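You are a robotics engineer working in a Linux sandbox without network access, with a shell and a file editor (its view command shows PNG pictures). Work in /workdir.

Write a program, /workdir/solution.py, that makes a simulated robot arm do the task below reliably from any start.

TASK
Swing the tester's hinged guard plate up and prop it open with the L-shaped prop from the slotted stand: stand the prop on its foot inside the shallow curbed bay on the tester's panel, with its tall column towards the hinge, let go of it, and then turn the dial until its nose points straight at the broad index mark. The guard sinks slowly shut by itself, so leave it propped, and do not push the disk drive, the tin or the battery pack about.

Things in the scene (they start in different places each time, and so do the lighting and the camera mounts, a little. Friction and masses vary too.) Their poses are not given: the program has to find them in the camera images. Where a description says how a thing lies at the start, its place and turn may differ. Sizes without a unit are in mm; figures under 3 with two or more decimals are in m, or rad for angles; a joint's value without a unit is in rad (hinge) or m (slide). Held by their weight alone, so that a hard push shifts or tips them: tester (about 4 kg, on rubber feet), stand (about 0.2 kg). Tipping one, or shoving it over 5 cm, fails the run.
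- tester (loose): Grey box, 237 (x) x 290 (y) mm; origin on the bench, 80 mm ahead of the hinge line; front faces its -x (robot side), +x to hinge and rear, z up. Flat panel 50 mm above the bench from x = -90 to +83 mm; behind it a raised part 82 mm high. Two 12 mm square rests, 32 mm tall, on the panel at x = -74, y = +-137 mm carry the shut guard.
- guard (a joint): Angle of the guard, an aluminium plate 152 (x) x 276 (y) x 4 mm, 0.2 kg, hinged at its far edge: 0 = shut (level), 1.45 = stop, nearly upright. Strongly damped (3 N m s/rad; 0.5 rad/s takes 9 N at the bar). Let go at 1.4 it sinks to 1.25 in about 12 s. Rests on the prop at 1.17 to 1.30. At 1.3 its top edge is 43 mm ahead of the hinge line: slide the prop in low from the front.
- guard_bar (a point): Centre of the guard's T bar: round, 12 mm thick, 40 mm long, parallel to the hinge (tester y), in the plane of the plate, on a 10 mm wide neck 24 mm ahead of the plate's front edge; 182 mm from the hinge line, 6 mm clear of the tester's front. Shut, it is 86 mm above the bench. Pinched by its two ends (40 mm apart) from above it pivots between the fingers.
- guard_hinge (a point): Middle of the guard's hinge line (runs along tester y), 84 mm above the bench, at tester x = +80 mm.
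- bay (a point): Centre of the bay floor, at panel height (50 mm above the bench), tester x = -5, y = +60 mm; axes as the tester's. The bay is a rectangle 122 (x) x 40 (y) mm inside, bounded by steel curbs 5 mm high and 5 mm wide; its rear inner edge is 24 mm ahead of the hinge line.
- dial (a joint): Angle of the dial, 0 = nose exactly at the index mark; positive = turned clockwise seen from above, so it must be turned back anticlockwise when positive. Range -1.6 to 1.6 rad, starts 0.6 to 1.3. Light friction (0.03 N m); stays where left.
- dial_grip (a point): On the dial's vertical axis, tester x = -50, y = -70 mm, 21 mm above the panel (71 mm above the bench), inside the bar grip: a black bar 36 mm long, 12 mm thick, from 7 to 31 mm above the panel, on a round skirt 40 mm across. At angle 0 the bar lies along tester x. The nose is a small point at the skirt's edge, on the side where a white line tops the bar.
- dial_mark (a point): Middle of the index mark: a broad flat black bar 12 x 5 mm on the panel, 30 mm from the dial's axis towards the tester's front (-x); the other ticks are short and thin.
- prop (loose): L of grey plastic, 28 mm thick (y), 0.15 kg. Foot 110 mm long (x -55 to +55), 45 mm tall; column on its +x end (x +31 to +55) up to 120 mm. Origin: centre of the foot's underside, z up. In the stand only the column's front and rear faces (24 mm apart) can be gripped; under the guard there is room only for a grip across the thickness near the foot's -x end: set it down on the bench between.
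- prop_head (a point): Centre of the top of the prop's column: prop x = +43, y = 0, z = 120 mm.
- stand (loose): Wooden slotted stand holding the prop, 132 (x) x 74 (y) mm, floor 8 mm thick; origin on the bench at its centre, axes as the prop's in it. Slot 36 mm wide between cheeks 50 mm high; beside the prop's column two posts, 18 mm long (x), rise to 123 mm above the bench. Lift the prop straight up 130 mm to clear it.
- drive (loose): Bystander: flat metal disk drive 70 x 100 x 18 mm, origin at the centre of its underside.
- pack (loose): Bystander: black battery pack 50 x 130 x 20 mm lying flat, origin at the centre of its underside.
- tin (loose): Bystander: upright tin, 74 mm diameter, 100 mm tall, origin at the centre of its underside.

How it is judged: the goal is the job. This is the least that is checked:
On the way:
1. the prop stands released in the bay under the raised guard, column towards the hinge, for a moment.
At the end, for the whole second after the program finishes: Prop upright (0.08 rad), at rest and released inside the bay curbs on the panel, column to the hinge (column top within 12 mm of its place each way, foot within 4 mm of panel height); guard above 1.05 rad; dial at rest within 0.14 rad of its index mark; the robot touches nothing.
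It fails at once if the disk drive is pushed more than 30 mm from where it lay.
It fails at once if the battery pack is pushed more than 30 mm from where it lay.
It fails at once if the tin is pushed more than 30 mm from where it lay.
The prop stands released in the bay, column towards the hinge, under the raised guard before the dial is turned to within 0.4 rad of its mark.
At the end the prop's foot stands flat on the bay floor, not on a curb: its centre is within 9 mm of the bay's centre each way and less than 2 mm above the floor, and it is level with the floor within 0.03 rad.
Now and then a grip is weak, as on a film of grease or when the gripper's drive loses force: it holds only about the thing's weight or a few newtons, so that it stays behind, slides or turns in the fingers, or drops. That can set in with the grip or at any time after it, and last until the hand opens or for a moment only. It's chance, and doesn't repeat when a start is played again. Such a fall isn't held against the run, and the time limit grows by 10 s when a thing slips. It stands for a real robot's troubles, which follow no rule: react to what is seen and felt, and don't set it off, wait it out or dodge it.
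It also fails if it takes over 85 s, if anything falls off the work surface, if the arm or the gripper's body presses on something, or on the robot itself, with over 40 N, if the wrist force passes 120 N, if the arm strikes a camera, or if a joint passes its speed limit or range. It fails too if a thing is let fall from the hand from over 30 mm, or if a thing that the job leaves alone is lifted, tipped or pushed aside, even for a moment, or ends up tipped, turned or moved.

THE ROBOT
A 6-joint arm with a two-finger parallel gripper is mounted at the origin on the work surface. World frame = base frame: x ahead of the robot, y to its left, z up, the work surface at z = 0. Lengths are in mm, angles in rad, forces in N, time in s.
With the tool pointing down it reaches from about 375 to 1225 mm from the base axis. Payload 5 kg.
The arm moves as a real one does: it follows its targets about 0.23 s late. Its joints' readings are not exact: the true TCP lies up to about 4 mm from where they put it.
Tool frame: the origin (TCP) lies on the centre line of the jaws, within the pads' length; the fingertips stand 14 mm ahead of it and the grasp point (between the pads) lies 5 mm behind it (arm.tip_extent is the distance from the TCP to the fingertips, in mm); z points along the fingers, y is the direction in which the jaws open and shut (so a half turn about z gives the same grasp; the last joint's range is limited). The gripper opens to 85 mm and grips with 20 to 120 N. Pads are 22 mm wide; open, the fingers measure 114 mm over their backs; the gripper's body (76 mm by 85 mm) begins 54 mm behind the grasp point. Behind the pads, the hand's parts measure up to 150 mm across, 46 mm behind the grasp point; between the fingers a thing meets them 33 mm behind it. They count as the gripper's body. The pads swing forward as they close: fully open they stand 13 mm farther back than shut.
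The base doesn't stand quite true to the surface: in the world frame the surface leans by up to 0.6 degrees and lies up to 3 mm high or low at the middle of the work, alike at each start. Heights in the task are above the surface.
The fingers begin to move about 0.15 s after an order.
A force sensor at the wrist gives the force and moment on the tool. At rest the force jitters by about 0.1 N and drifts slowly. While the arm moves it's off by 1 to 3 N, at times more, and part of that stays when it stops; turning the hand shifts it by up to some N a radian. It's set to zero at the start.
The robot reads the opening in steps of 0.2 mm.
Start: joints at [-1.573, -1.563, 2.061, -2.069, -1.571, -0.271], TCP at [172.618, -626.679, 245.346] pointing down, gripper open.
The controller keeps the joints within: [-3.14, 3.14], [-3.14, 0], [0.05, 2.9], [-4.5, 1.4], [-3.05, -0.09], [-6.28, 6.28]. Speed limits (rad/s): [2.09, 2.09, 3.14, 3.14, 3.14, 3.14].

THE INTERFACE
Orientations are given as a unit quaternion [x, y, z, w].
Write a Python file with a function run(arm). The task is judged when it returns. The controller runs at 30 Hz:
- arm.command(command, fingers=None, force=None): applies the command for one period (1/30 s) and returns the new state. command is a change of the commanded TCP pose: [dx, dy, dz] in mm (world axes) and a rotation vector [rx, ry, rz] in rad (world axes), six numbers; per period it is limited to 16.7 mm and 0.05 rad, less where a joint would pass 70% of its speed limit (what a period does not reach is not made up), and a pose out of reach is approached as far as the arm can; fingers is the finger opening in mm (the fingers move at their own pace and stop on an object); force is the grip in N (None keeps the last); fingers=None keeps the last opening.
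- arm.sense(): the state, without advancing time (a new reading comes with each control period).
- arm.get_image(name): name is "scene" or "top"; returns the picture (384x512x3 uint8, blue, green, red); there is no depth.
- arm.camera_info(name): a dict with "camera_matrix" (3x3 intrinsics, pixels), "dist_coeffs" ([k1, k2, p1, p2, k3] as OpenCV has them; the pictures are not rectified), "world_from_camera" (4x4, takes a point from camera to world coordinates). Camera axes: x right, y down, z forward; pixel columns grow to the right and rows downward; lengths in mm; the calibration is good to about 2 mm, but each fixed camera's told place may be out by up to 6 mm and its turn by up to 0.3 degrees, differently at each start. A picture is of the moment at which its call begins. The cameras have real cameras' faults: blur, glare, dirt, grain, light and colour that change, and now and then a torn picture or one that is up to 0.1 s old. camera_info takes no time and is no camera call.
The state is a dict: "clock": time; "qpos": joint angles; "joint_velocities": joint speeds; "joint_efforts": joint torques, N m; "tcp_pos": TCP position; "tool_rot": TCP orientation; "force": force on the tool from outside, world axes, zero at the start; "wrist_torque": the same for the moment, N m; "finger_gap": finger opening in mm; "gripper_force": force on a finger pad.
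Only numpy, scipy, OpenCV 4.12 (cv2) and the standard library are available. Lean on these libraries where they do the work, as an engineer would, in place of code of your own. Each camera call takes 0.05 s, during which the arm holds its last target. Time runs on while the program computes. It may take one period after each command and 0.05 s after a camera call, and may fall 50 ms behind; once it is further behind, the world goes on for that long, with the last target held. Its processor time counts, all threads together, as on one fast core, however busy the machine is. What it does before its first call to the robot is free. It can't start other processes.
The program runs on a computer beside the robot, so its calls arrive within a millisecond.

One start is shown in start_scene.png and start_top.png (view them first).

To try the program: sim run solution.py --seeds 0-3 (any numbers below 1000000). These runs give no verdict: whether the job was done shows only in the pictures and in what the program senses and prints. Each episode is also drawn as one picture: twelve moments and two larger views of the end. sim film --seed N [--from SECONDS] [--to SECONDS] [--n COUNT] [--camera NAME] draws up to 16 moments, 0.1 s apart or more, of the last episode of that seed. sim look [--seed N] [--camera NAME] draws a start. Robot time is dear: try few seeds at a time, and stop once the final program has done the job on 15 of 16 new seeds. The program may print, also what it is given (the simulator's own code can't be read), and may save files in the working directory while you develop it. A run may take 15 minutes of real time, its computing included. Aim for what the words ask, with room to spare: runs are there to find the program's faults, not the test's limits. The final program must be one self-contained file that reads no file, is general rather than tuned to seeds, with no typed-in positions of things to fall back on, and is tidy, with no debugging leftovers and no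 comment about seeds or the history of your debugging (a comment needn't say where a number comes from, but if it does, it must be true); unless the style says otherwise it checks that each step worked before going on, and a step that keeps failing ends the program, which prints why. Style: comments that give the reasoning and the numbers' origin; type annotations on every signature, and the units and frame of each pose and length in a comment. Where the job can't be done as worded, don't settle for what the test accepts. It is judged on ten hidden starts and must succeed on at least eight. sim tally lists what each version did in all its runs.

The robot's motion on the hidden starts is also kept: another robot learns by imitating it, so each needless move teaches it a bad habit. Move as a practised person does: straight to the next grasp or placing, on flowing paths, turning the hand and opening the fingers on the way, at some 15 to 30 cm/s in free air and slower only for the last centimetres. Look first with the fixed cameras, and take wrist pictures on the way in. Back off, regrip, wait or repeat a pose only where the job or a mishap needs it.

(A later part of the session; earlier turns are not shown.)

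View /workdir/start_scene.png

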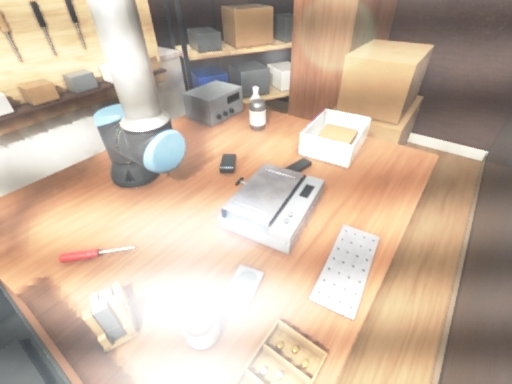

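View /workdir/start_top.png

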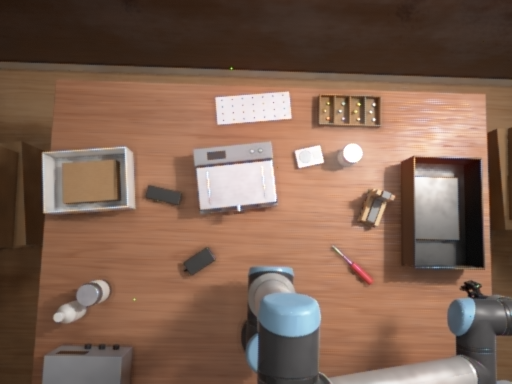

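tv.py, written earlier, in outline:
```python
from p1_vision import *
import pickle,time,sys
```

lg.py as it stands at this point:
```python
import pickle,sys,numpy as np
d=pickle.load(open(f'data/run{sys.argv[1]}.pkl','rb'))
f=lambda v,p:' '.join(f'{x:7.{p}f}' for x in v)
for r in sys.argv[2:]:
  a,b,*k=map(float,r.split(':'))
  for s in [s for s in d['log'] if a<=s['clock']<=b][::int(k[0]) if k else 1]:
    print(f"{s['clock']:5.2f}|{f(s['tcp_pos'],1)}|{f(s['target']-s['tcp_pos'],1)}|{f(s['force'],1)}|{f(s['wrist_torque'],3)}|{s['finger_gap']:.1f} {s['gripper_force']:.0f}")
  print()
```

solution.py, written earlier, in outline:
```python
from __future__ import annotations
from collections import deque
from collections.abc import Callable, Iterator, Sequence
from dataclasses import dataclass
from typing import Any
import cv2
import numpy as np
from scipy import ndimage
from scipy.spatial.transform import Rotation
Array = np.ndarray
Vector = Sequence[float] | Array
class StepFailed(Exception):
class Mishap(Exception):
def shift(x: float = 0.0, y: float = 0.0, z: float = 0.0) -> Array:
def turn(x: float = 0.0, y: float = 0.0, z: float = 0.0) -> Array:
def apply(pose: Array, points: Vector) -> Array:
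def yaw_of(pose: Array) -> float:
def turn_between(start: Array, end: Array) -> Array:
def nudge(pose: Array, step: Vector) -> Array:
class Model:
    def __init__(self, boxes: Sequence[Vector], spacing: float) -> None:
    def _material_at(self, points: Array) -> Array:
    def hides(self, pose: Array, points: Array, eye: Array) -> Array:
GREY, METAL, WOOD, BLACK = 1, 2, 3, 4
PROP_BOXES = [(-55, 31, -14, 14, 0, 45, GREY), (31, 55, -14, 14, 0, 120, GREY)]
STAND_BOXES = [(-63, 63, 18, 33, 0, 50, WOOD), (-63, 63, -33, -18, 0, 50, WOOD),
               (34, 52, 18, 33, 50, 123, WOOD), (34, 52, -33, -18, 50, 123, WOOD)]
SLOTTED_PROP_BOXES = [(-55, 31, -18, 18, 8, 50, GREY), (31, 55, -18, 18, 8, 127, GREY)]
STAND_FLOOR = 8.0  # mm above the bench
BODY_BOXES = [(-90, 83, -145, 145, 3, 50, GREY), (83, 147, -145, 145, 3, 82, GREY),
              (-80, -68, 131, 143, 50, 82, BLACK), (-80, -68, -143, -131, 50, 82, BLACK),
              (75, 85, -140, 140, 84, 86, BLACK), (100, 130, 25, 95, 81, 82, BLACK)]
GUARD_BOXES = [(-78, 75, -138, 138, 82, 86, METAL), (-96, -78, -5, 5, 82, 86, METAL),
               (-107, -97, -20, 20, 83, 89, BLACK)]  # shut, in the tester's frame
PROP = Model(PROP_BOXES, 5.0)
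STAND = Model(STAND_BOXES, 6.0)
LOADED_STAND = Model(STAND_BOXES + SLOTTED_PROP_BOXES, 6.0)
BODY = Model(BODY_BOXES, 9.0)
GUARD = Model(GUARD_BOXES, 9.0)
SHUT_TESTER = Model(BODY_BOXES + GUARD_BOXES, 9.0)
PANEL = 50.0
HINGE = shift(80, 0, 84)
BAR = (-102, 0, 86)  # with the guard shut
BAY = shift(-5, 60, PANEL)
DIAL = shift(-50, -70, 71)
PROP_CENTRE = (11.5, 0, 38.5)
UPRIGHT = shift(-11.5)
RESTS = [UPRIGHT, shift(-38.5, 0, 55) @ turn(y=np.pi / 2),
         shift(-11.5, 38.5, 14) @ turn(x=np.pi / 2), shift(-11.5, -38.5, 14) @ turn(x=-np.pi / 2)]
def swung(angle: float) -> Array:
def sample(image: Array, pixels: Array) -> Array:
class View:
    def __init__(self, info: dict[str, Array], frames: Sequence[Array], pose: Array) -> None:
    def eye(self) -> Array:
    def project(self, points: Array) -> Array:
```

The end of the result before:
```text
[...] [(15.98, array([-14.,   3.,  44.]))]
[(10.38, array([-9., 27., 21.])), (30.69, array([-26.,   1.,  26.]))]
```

```bash
cd /workdir; cat > rp.py <<'E'
from solution import *
import pickle,sys,time
from tv import over
class Fake:
    def __init__(s,d): s.d=d; s.i=0
    def camera_info(s,n): return s.d['info'][CAMERAS.index(n)]
    def sense(s): return s.d['ims'][s.i-1][0]
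    def get_image(s,n): s.i+=1; assert s.d['ims'][s.i-1][1]==n; return s.d['ims'][s.i-1][2]
def load(seed):
    d=pickle.load(open(f'data/run{seed}.pkl','rb')); sc=Scene(Fake(d)); sc.survey.tester=d['dbg']['tester']; sc.survey.cameras=d['dbg']['cams']; return sc
def at(sc,t):
    ts=np.array([x[0]['clock'] for x in sc.arm.d['ims'][::6]]); sc.arm.i=6*np.flatnonzero(ts<t)[-1]; sc.look()
def save(O,n=4): 
    O=O+[O[0]*0]*(-len(O)%n); cv2.imwrite('z.png',np.vstack([np.hstack(O[i:i+n]) for i in range(0,len(O),n)]))
E
cat > a.py <<'E'
from rp import *
O=[]
for s,t in((0,16.4),(0,99),(2,21.2),(3,99)):
    sc=load(s); at(sc,t); A=np.arange(1.1,1.46,.005); print(s,t,[A[np.argmax([score([v],GUARD,sc.tester@swung(a),sc.robot) for a in A])].round(3) for v in sc.views])
    a=A[np.argmax([score(sc.views,GUARD,sc.tester@swung(a),sc.robot) for a in A])]
    O+=[over(v,GUARD,sc.tester@swung(a),1.3) for v in sc.views]
for s,t,p,g in((0,18,shift(415.2,-52.4)@turn(z=-.228),1.28),(2,18,shift(427.1,54.4)@turn(z=-.226),1.3),(1,5.5,shift(486.5,-399.3,8),0)):
    sc=load(s); at(sc,t); sc.note_guard(g); print([fit([v],PROP,p,sc.blockers())[1] for v in sc.views],score(sc.views,PROP,p,sc.blockers()),sc._greyness(p))
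    O+=[over(v,PROP,p,2.5,oth=sc.blockers()) for v in sc.views]
save(O)
E
python3 a.py; python3 lg.py 3 17.62:17.8 23:26:4;  python3 lg.py 0 34.2:35.6:2
```

View /workdir/z.png

```text
0 16.4 [np.float64(1.3), np.float64(1.3)]
0 99 [np.float64(1.225), np.float64(1.215)]
17.65|  533.0    70.5   128.3|   17.1    51.5    -4.3|   -1.2    -0.6    -2.3|  0.024   0.075   0.001|26.6 97
17.68|  535.5    78.3   127.9|   17.7    47.9    -6.6|   -0.2     0.1    -0.5|  0.058   0.073   0.005|27.2 53
17.72|  538.1    85.9   127.4|   18.1    43.1    -9.1|    0.3     0.8     0.3|  0.130  -0.139  -0.001|26.6 102
17.75|  540.8    93.1   126.7|   10.9    25.1    -6.1|   -0.6     0.3    -1.6|  0.145   0.114   0.007|26.6 102
17.78|  543.4    99.6   125.7|    3.8     7.9    -2.8|   -0.1     3.4    -2.3|  0.393  -0.056   0.009|26.6 102

23.02|  463.5  -142.0   146.9|    0.1    -0.1    -8.9|   -0.7    -0.1    -2.5|  0.003   0.099   0.005|26.6 102
23.15|  463.5  -142.0   141.5|    0.1    -0.1    -8.9|   -1.0     0.0    -2.3|  0.006   0.095   0.002|26.6 102
23.28|  463.5  -142.0   136.2|    0.1    -0.1    -8.9|   -0.9     0.0    -2.2|  0.004   0.091  -0.002|26.6 102
23.42|  463.5  -142.0   130.9|    0.1    -0.1    -8.9|   -1.0    -0.2    -2.5|  0.004   0.091   0.006|26.6 102
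23.55|  463.5  -142.0   125.5|    0.1    -0.1    -8.9|   -1.1     0.0    -1.9| -0.003   0.090  -0.006|26.6 102
23.68|  463.5  -142.0   120.2|    0.1    -0.1    -8.9|   -1.6    -0.1    -2.0|  0.006   0.090   0.003|26.6 102
23.82|  463.5  -142.0   114.9|    0.1    -0.1    -8.9|   -1.5     0.5    -1.9|  0.001   0.088  -0.003|26.6 102
23.95|  463.5  -142.0   109.6|    0.1    -0.1    -8.9|   -1.3     0.6    -1.8|  0.005   0.087  -0.006|26.6 102
24.08|  463.5  -142.0   104.2|    0.1    -0.1    -8.9|   -0.9     0.5    -2.4|  0.011   0.092  -0.001|26.6 102
24.22|  463.5  -142.0    98.9|    0.1    -0.1    -8.9|   -1.3     0.3    -2.1|  0.002   0.096  -0.003|26.6 102
24.35|  463.5  -142.0    93.6|    0.1    -0.1    -8.9|   -1.2     0.4    -2.3|  0.010   0.091   0.004|26.6 102
24.48|  463.5  -142.0    88.2|    0.1    -0.1    -8.9|   -1.7    -0.2    -2.0| -0.002   0.094  -0.008|26.6 102
24.62|  463.5  -142.0    82.9|    0.1    -0.1    -8.9|   -1.1     0.1    -1.7|  0.010   0.086   0.002|26.6 102
24.75|  463.5  -142.0    77.6|    0.1    -0.1    -8.9|   -1.2    -0.2    -2.1| -0.003   0.091  -0.004|26.6 102
24.88|  463.5  -142.0    72.2|    0.1    -0.1    -8.9|   -1.5    -0.0    -1.8|  0.005   0.091  -0.003|26.6 102
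25.02|  463.5  -142.0    66.9|    0.1    -0.1    -8.9|   -1.3     0.7    -1.8|  0.014   0.094  -0.001|26.6 102
25.15|  463.5  -142.0    61.6|    0.1    -0.1    -8.9|   -1.1    -0.0    -2.2|  0.007   0.085   0.001|26.6 102
25.28|  463.5  -142.0    56.2|    0.1    -0.1    -8.9|   -0.7     0.3    -2.2|  0.002   0.087  -0.005|26.6 102
25.42|  463.5  -142.0    50.9|    0.1    -0.1    -8.9|   -1.5     0.7    -2.0| -0.003   0.096   0.005|26.6 102
25.55|  463.5  -142.0    45.6|    0.1    -0.1    -8.9|   -1.1     0.4    -1.9|  0.004   0.091  -0.004|26.6 102
25.68|  463.5  -142.0    40.2|    0.1    -0.1    -8.9|   -1.5    -0.6    -1.6| -0.003   0.092  -0.002|26.6 102
25.82|  464.2  -142.5    35.8|   -0.7     0.5     1.9|   -2.1    -1.2    11.5| -0.354  -0.628  -0.101|26.6 104
25.95|  464.4  -142.6    36.1|   -0.8     0.6     1.6|    0.4    -1.0     1.9| -0.068  -0.527   0.008|27.9 12

34.22|  499.1   108.1    85.4|   -0.4    -0.6    -9.4|   -1.4    -0.1    -1.2|  0.003   0.038  -0.004|42.0 0
34.28|  498.9   107.8    81.7|   -0.1    -0.3    -5.7|   -0.9     0.2    -0.4|  0.008   0.016   0.004|42.0 0
34.35|  498.8   107.7    79.4|   -0.1    -0.2    -3.4|   -0.1     0.1    -0.3|  0.011  -0.001  -0.000|42.0 0
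34.42|  498.8   107.6    78.0|   -0.0    -0.1    -2.0|   -0.8    -0.2    -0.1|  0.012   0.003   0.004|42.0 0
34.48|  498.8   107.5    77.1|   -0.0    -0.1    -1.1|   -0.6     0.1    -0.1|  0.011   0.012   0.002|40.5 0
34.55|  498.8   107.5    76.7|    0.0    -0.0    -0.7|   -0.9     0.2     0.4|  0.005   0.009  -0.002|35.7 0
34.62|  498.8   107.5    76.4|    0.0    -0.0    -0.4|   -0.8     0.3     0.2|  0.021   0.011   0.005|30.8 0
34.68|  498.8   107.5    76.2|    0.0    -0.0    -0.2|   -0.6     0.3     0.5|  0.029   0.005   0.006|25.7 0
34.75|  498.8   107.5    76.1|   -0.0    -0.0    -0.1|    3.6     4.9     1.8|  1.323  -1.222  -0.034|20.7 3
34.82|  499.2   107.8    76.3|    0.3    -0.0    -0.3|    6.4    14.7     0.9|  4.079  -1.944  -0.031|15.8 5
34.88|  499.7   108.1    76.5|    0.7     0.1    -0.5|    6.1     6.0    -2.2|  1.404  -1.729   0.015|11.2 29
34.95|  499.8   108.0    76.4|    0.2    -0.0    -0.4|    0.2     7.2     6.7|  1.944  -0.167   0.025|11.2 30
35.02|  499.9   108.0    76.4|    0.0    -0.1    -0.4|   -4.9     5.8    12.1|  1.503   1.311   0.030|11.2 31
35.08|  499.9   108.0    76.3|   -0.0    -0.1    -0.3|   -7.3     4.7    15.0|  1.241   2.040   0.006|11.2 31
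35.15|  500.0   108.1    76.3|   -0.1    -0.1    -0.3|   -8.8     4.0    16.3|  1.069   2.464  -0.052|11.2 31
35.22|  500.0   108.1    76.3|   -0.1    -0.1    -0.3|  -10.6     3.8    18.1|  0.940   2.836  -0.052|11.2 31
35.28|  500.0   108.1    76.3|   -0.0    -0.1    -0.3|  -12.5     3.2    19.8|  0.768   3.234  -0.069|11.2 31
35.35|  499.9   108.0    76.3|   -0.0    -0.1    -0.3|  -13.3     2.4    21.8|  0.561   3.690  -0.070|11.2 32
35.42|  499.9   108.0    76.3|    0.1    -0.1    -0.3|  -16.4     1.0    22.8|  0.245   4.312  -0.068|11.2 32
35.48|  499.8   108.0    76.3|    0.1    -0.0    -0.3|  -19.4    -0.6    26.0| -0.106   5.004  -0.073|11.2 32
35.55|  499.7   107.9    76.2|    0.2     0.0    -0.2|  -21.4    -2.0    28.5| -0.564   5.748  -0.073|11.4 33

Traceback (most recent call last):
  File "/workdir/a.py", line 4, in <module>
    sc=load(s); at(sc,t); A=np.arange(1.1,1.46,.005); print(s,t,[A[np.argmax([score([v],GUARD,sc.tester@swung(a),sc.robot) for a in A])].round(3) for v in sc.views])
  File "/workdir/rp.py", line 10, in load
    d=pickle.load(open(f'data/run{seed}.pkl','rb')); sc=Scene(Fake(d)); sc.survey.tester=d['dbg']['tester']; sc.survey.cameras=d['dbg']['cams']; return sc
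                                                                                         ~~~~~~~~^^^^^^^^^^
KeyError: 'tester'
```

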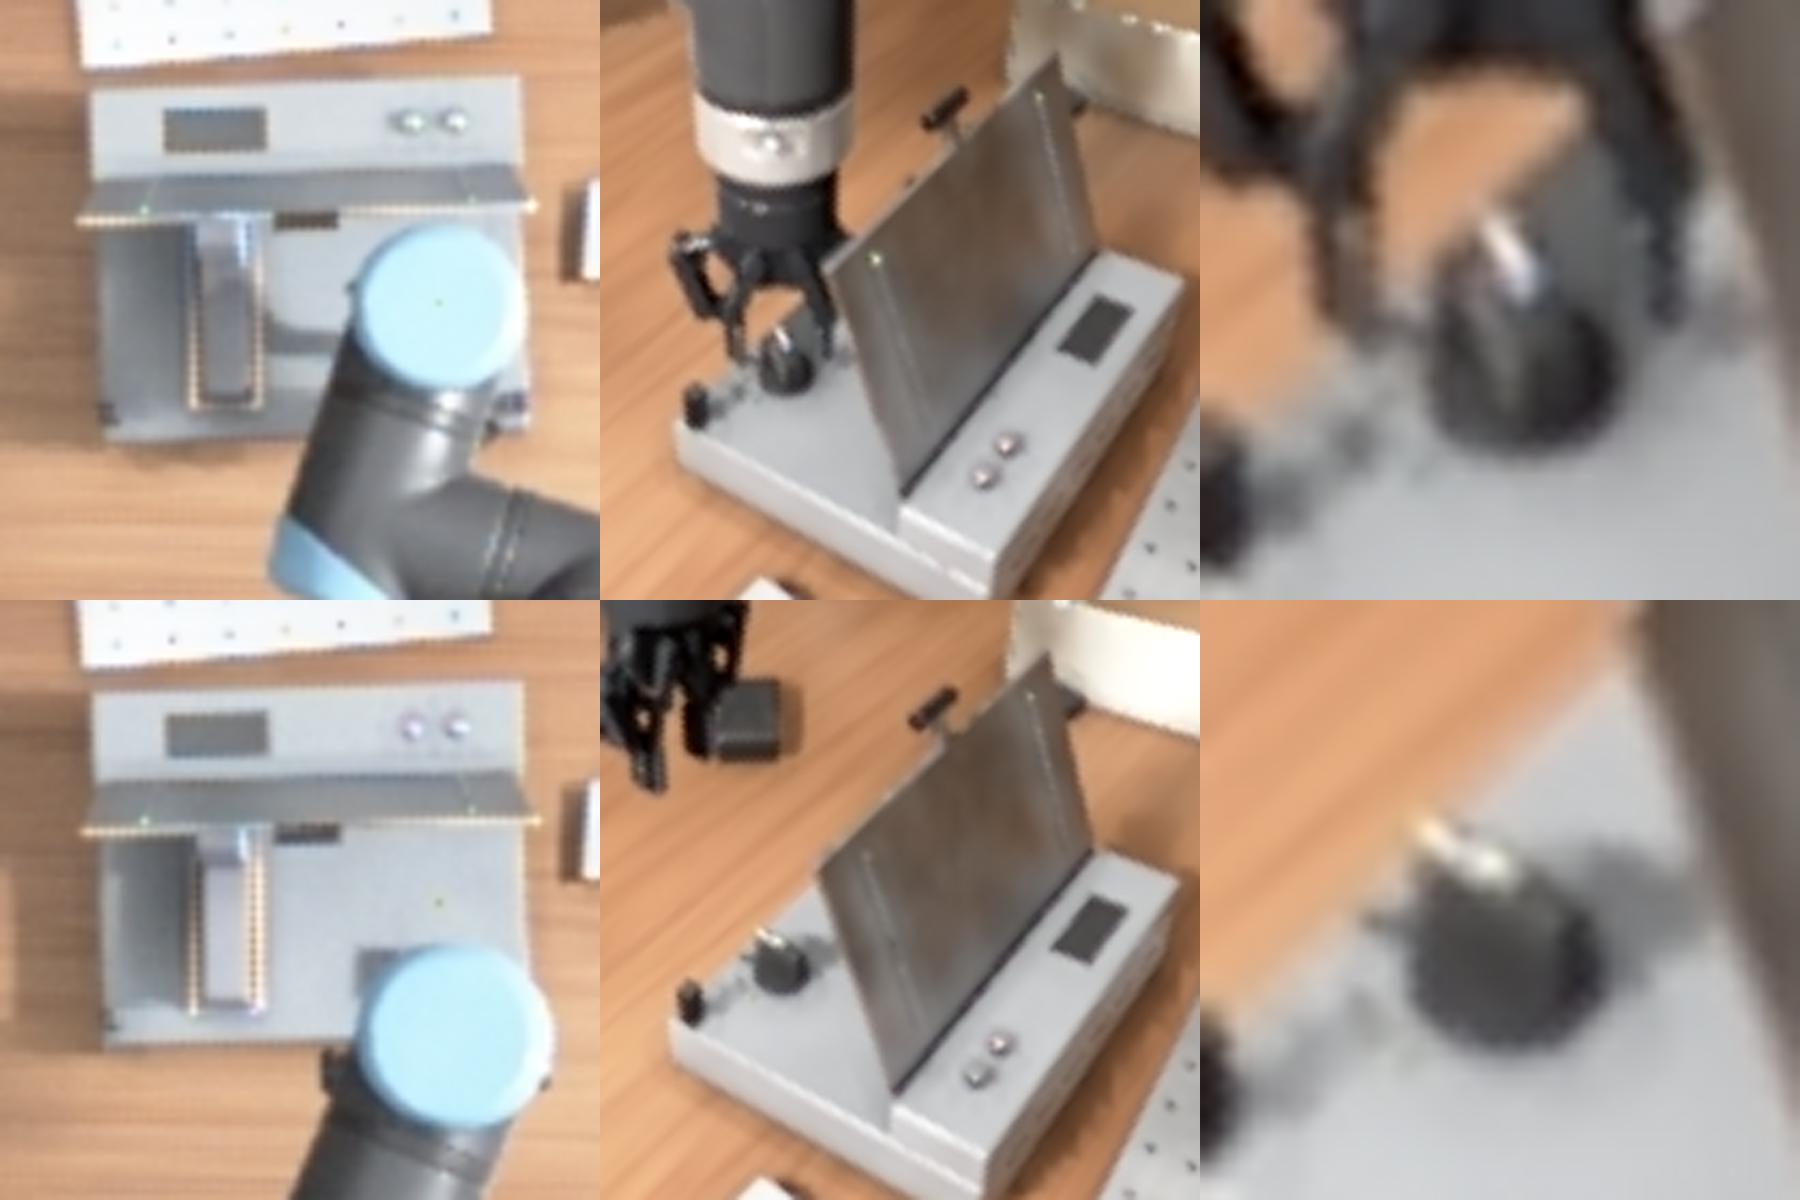

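```bash
cd /workdir; sed -i "s/d\['dbg'\]\['tester'\]/d['dbg'].get('tester',sc.tester)/; s/d\['dbg'\]\['cams'\]/d['dbg'].get('cams',sc.survey.cameras)/" rp.py; sed -i 's/j.scene.look(); \(_D.update.*\)/\1; j.scene.look()/' hooks.py; python3 a.py
```

View /workdir/z.png

```text
0 16.4 [np.float64(1.3), np.float64(1.3)]
0 99 [np.float64(1.225), np.float64(1.215)]
2 21.2 [np.float64(1.43), np.float64(1.23)]
3 99 [np.float64(1.21), np.float64(1.22)]
[0.007833303389181586, 0.31036294971653655] 0.3365234081086091 0.9
[0.19652762049482347, 0.37836537151102484] 0.3430309755339553 0.9
[0.0, 0.38648562038490936] 0.34659459580332475 0.7142857142857143
```

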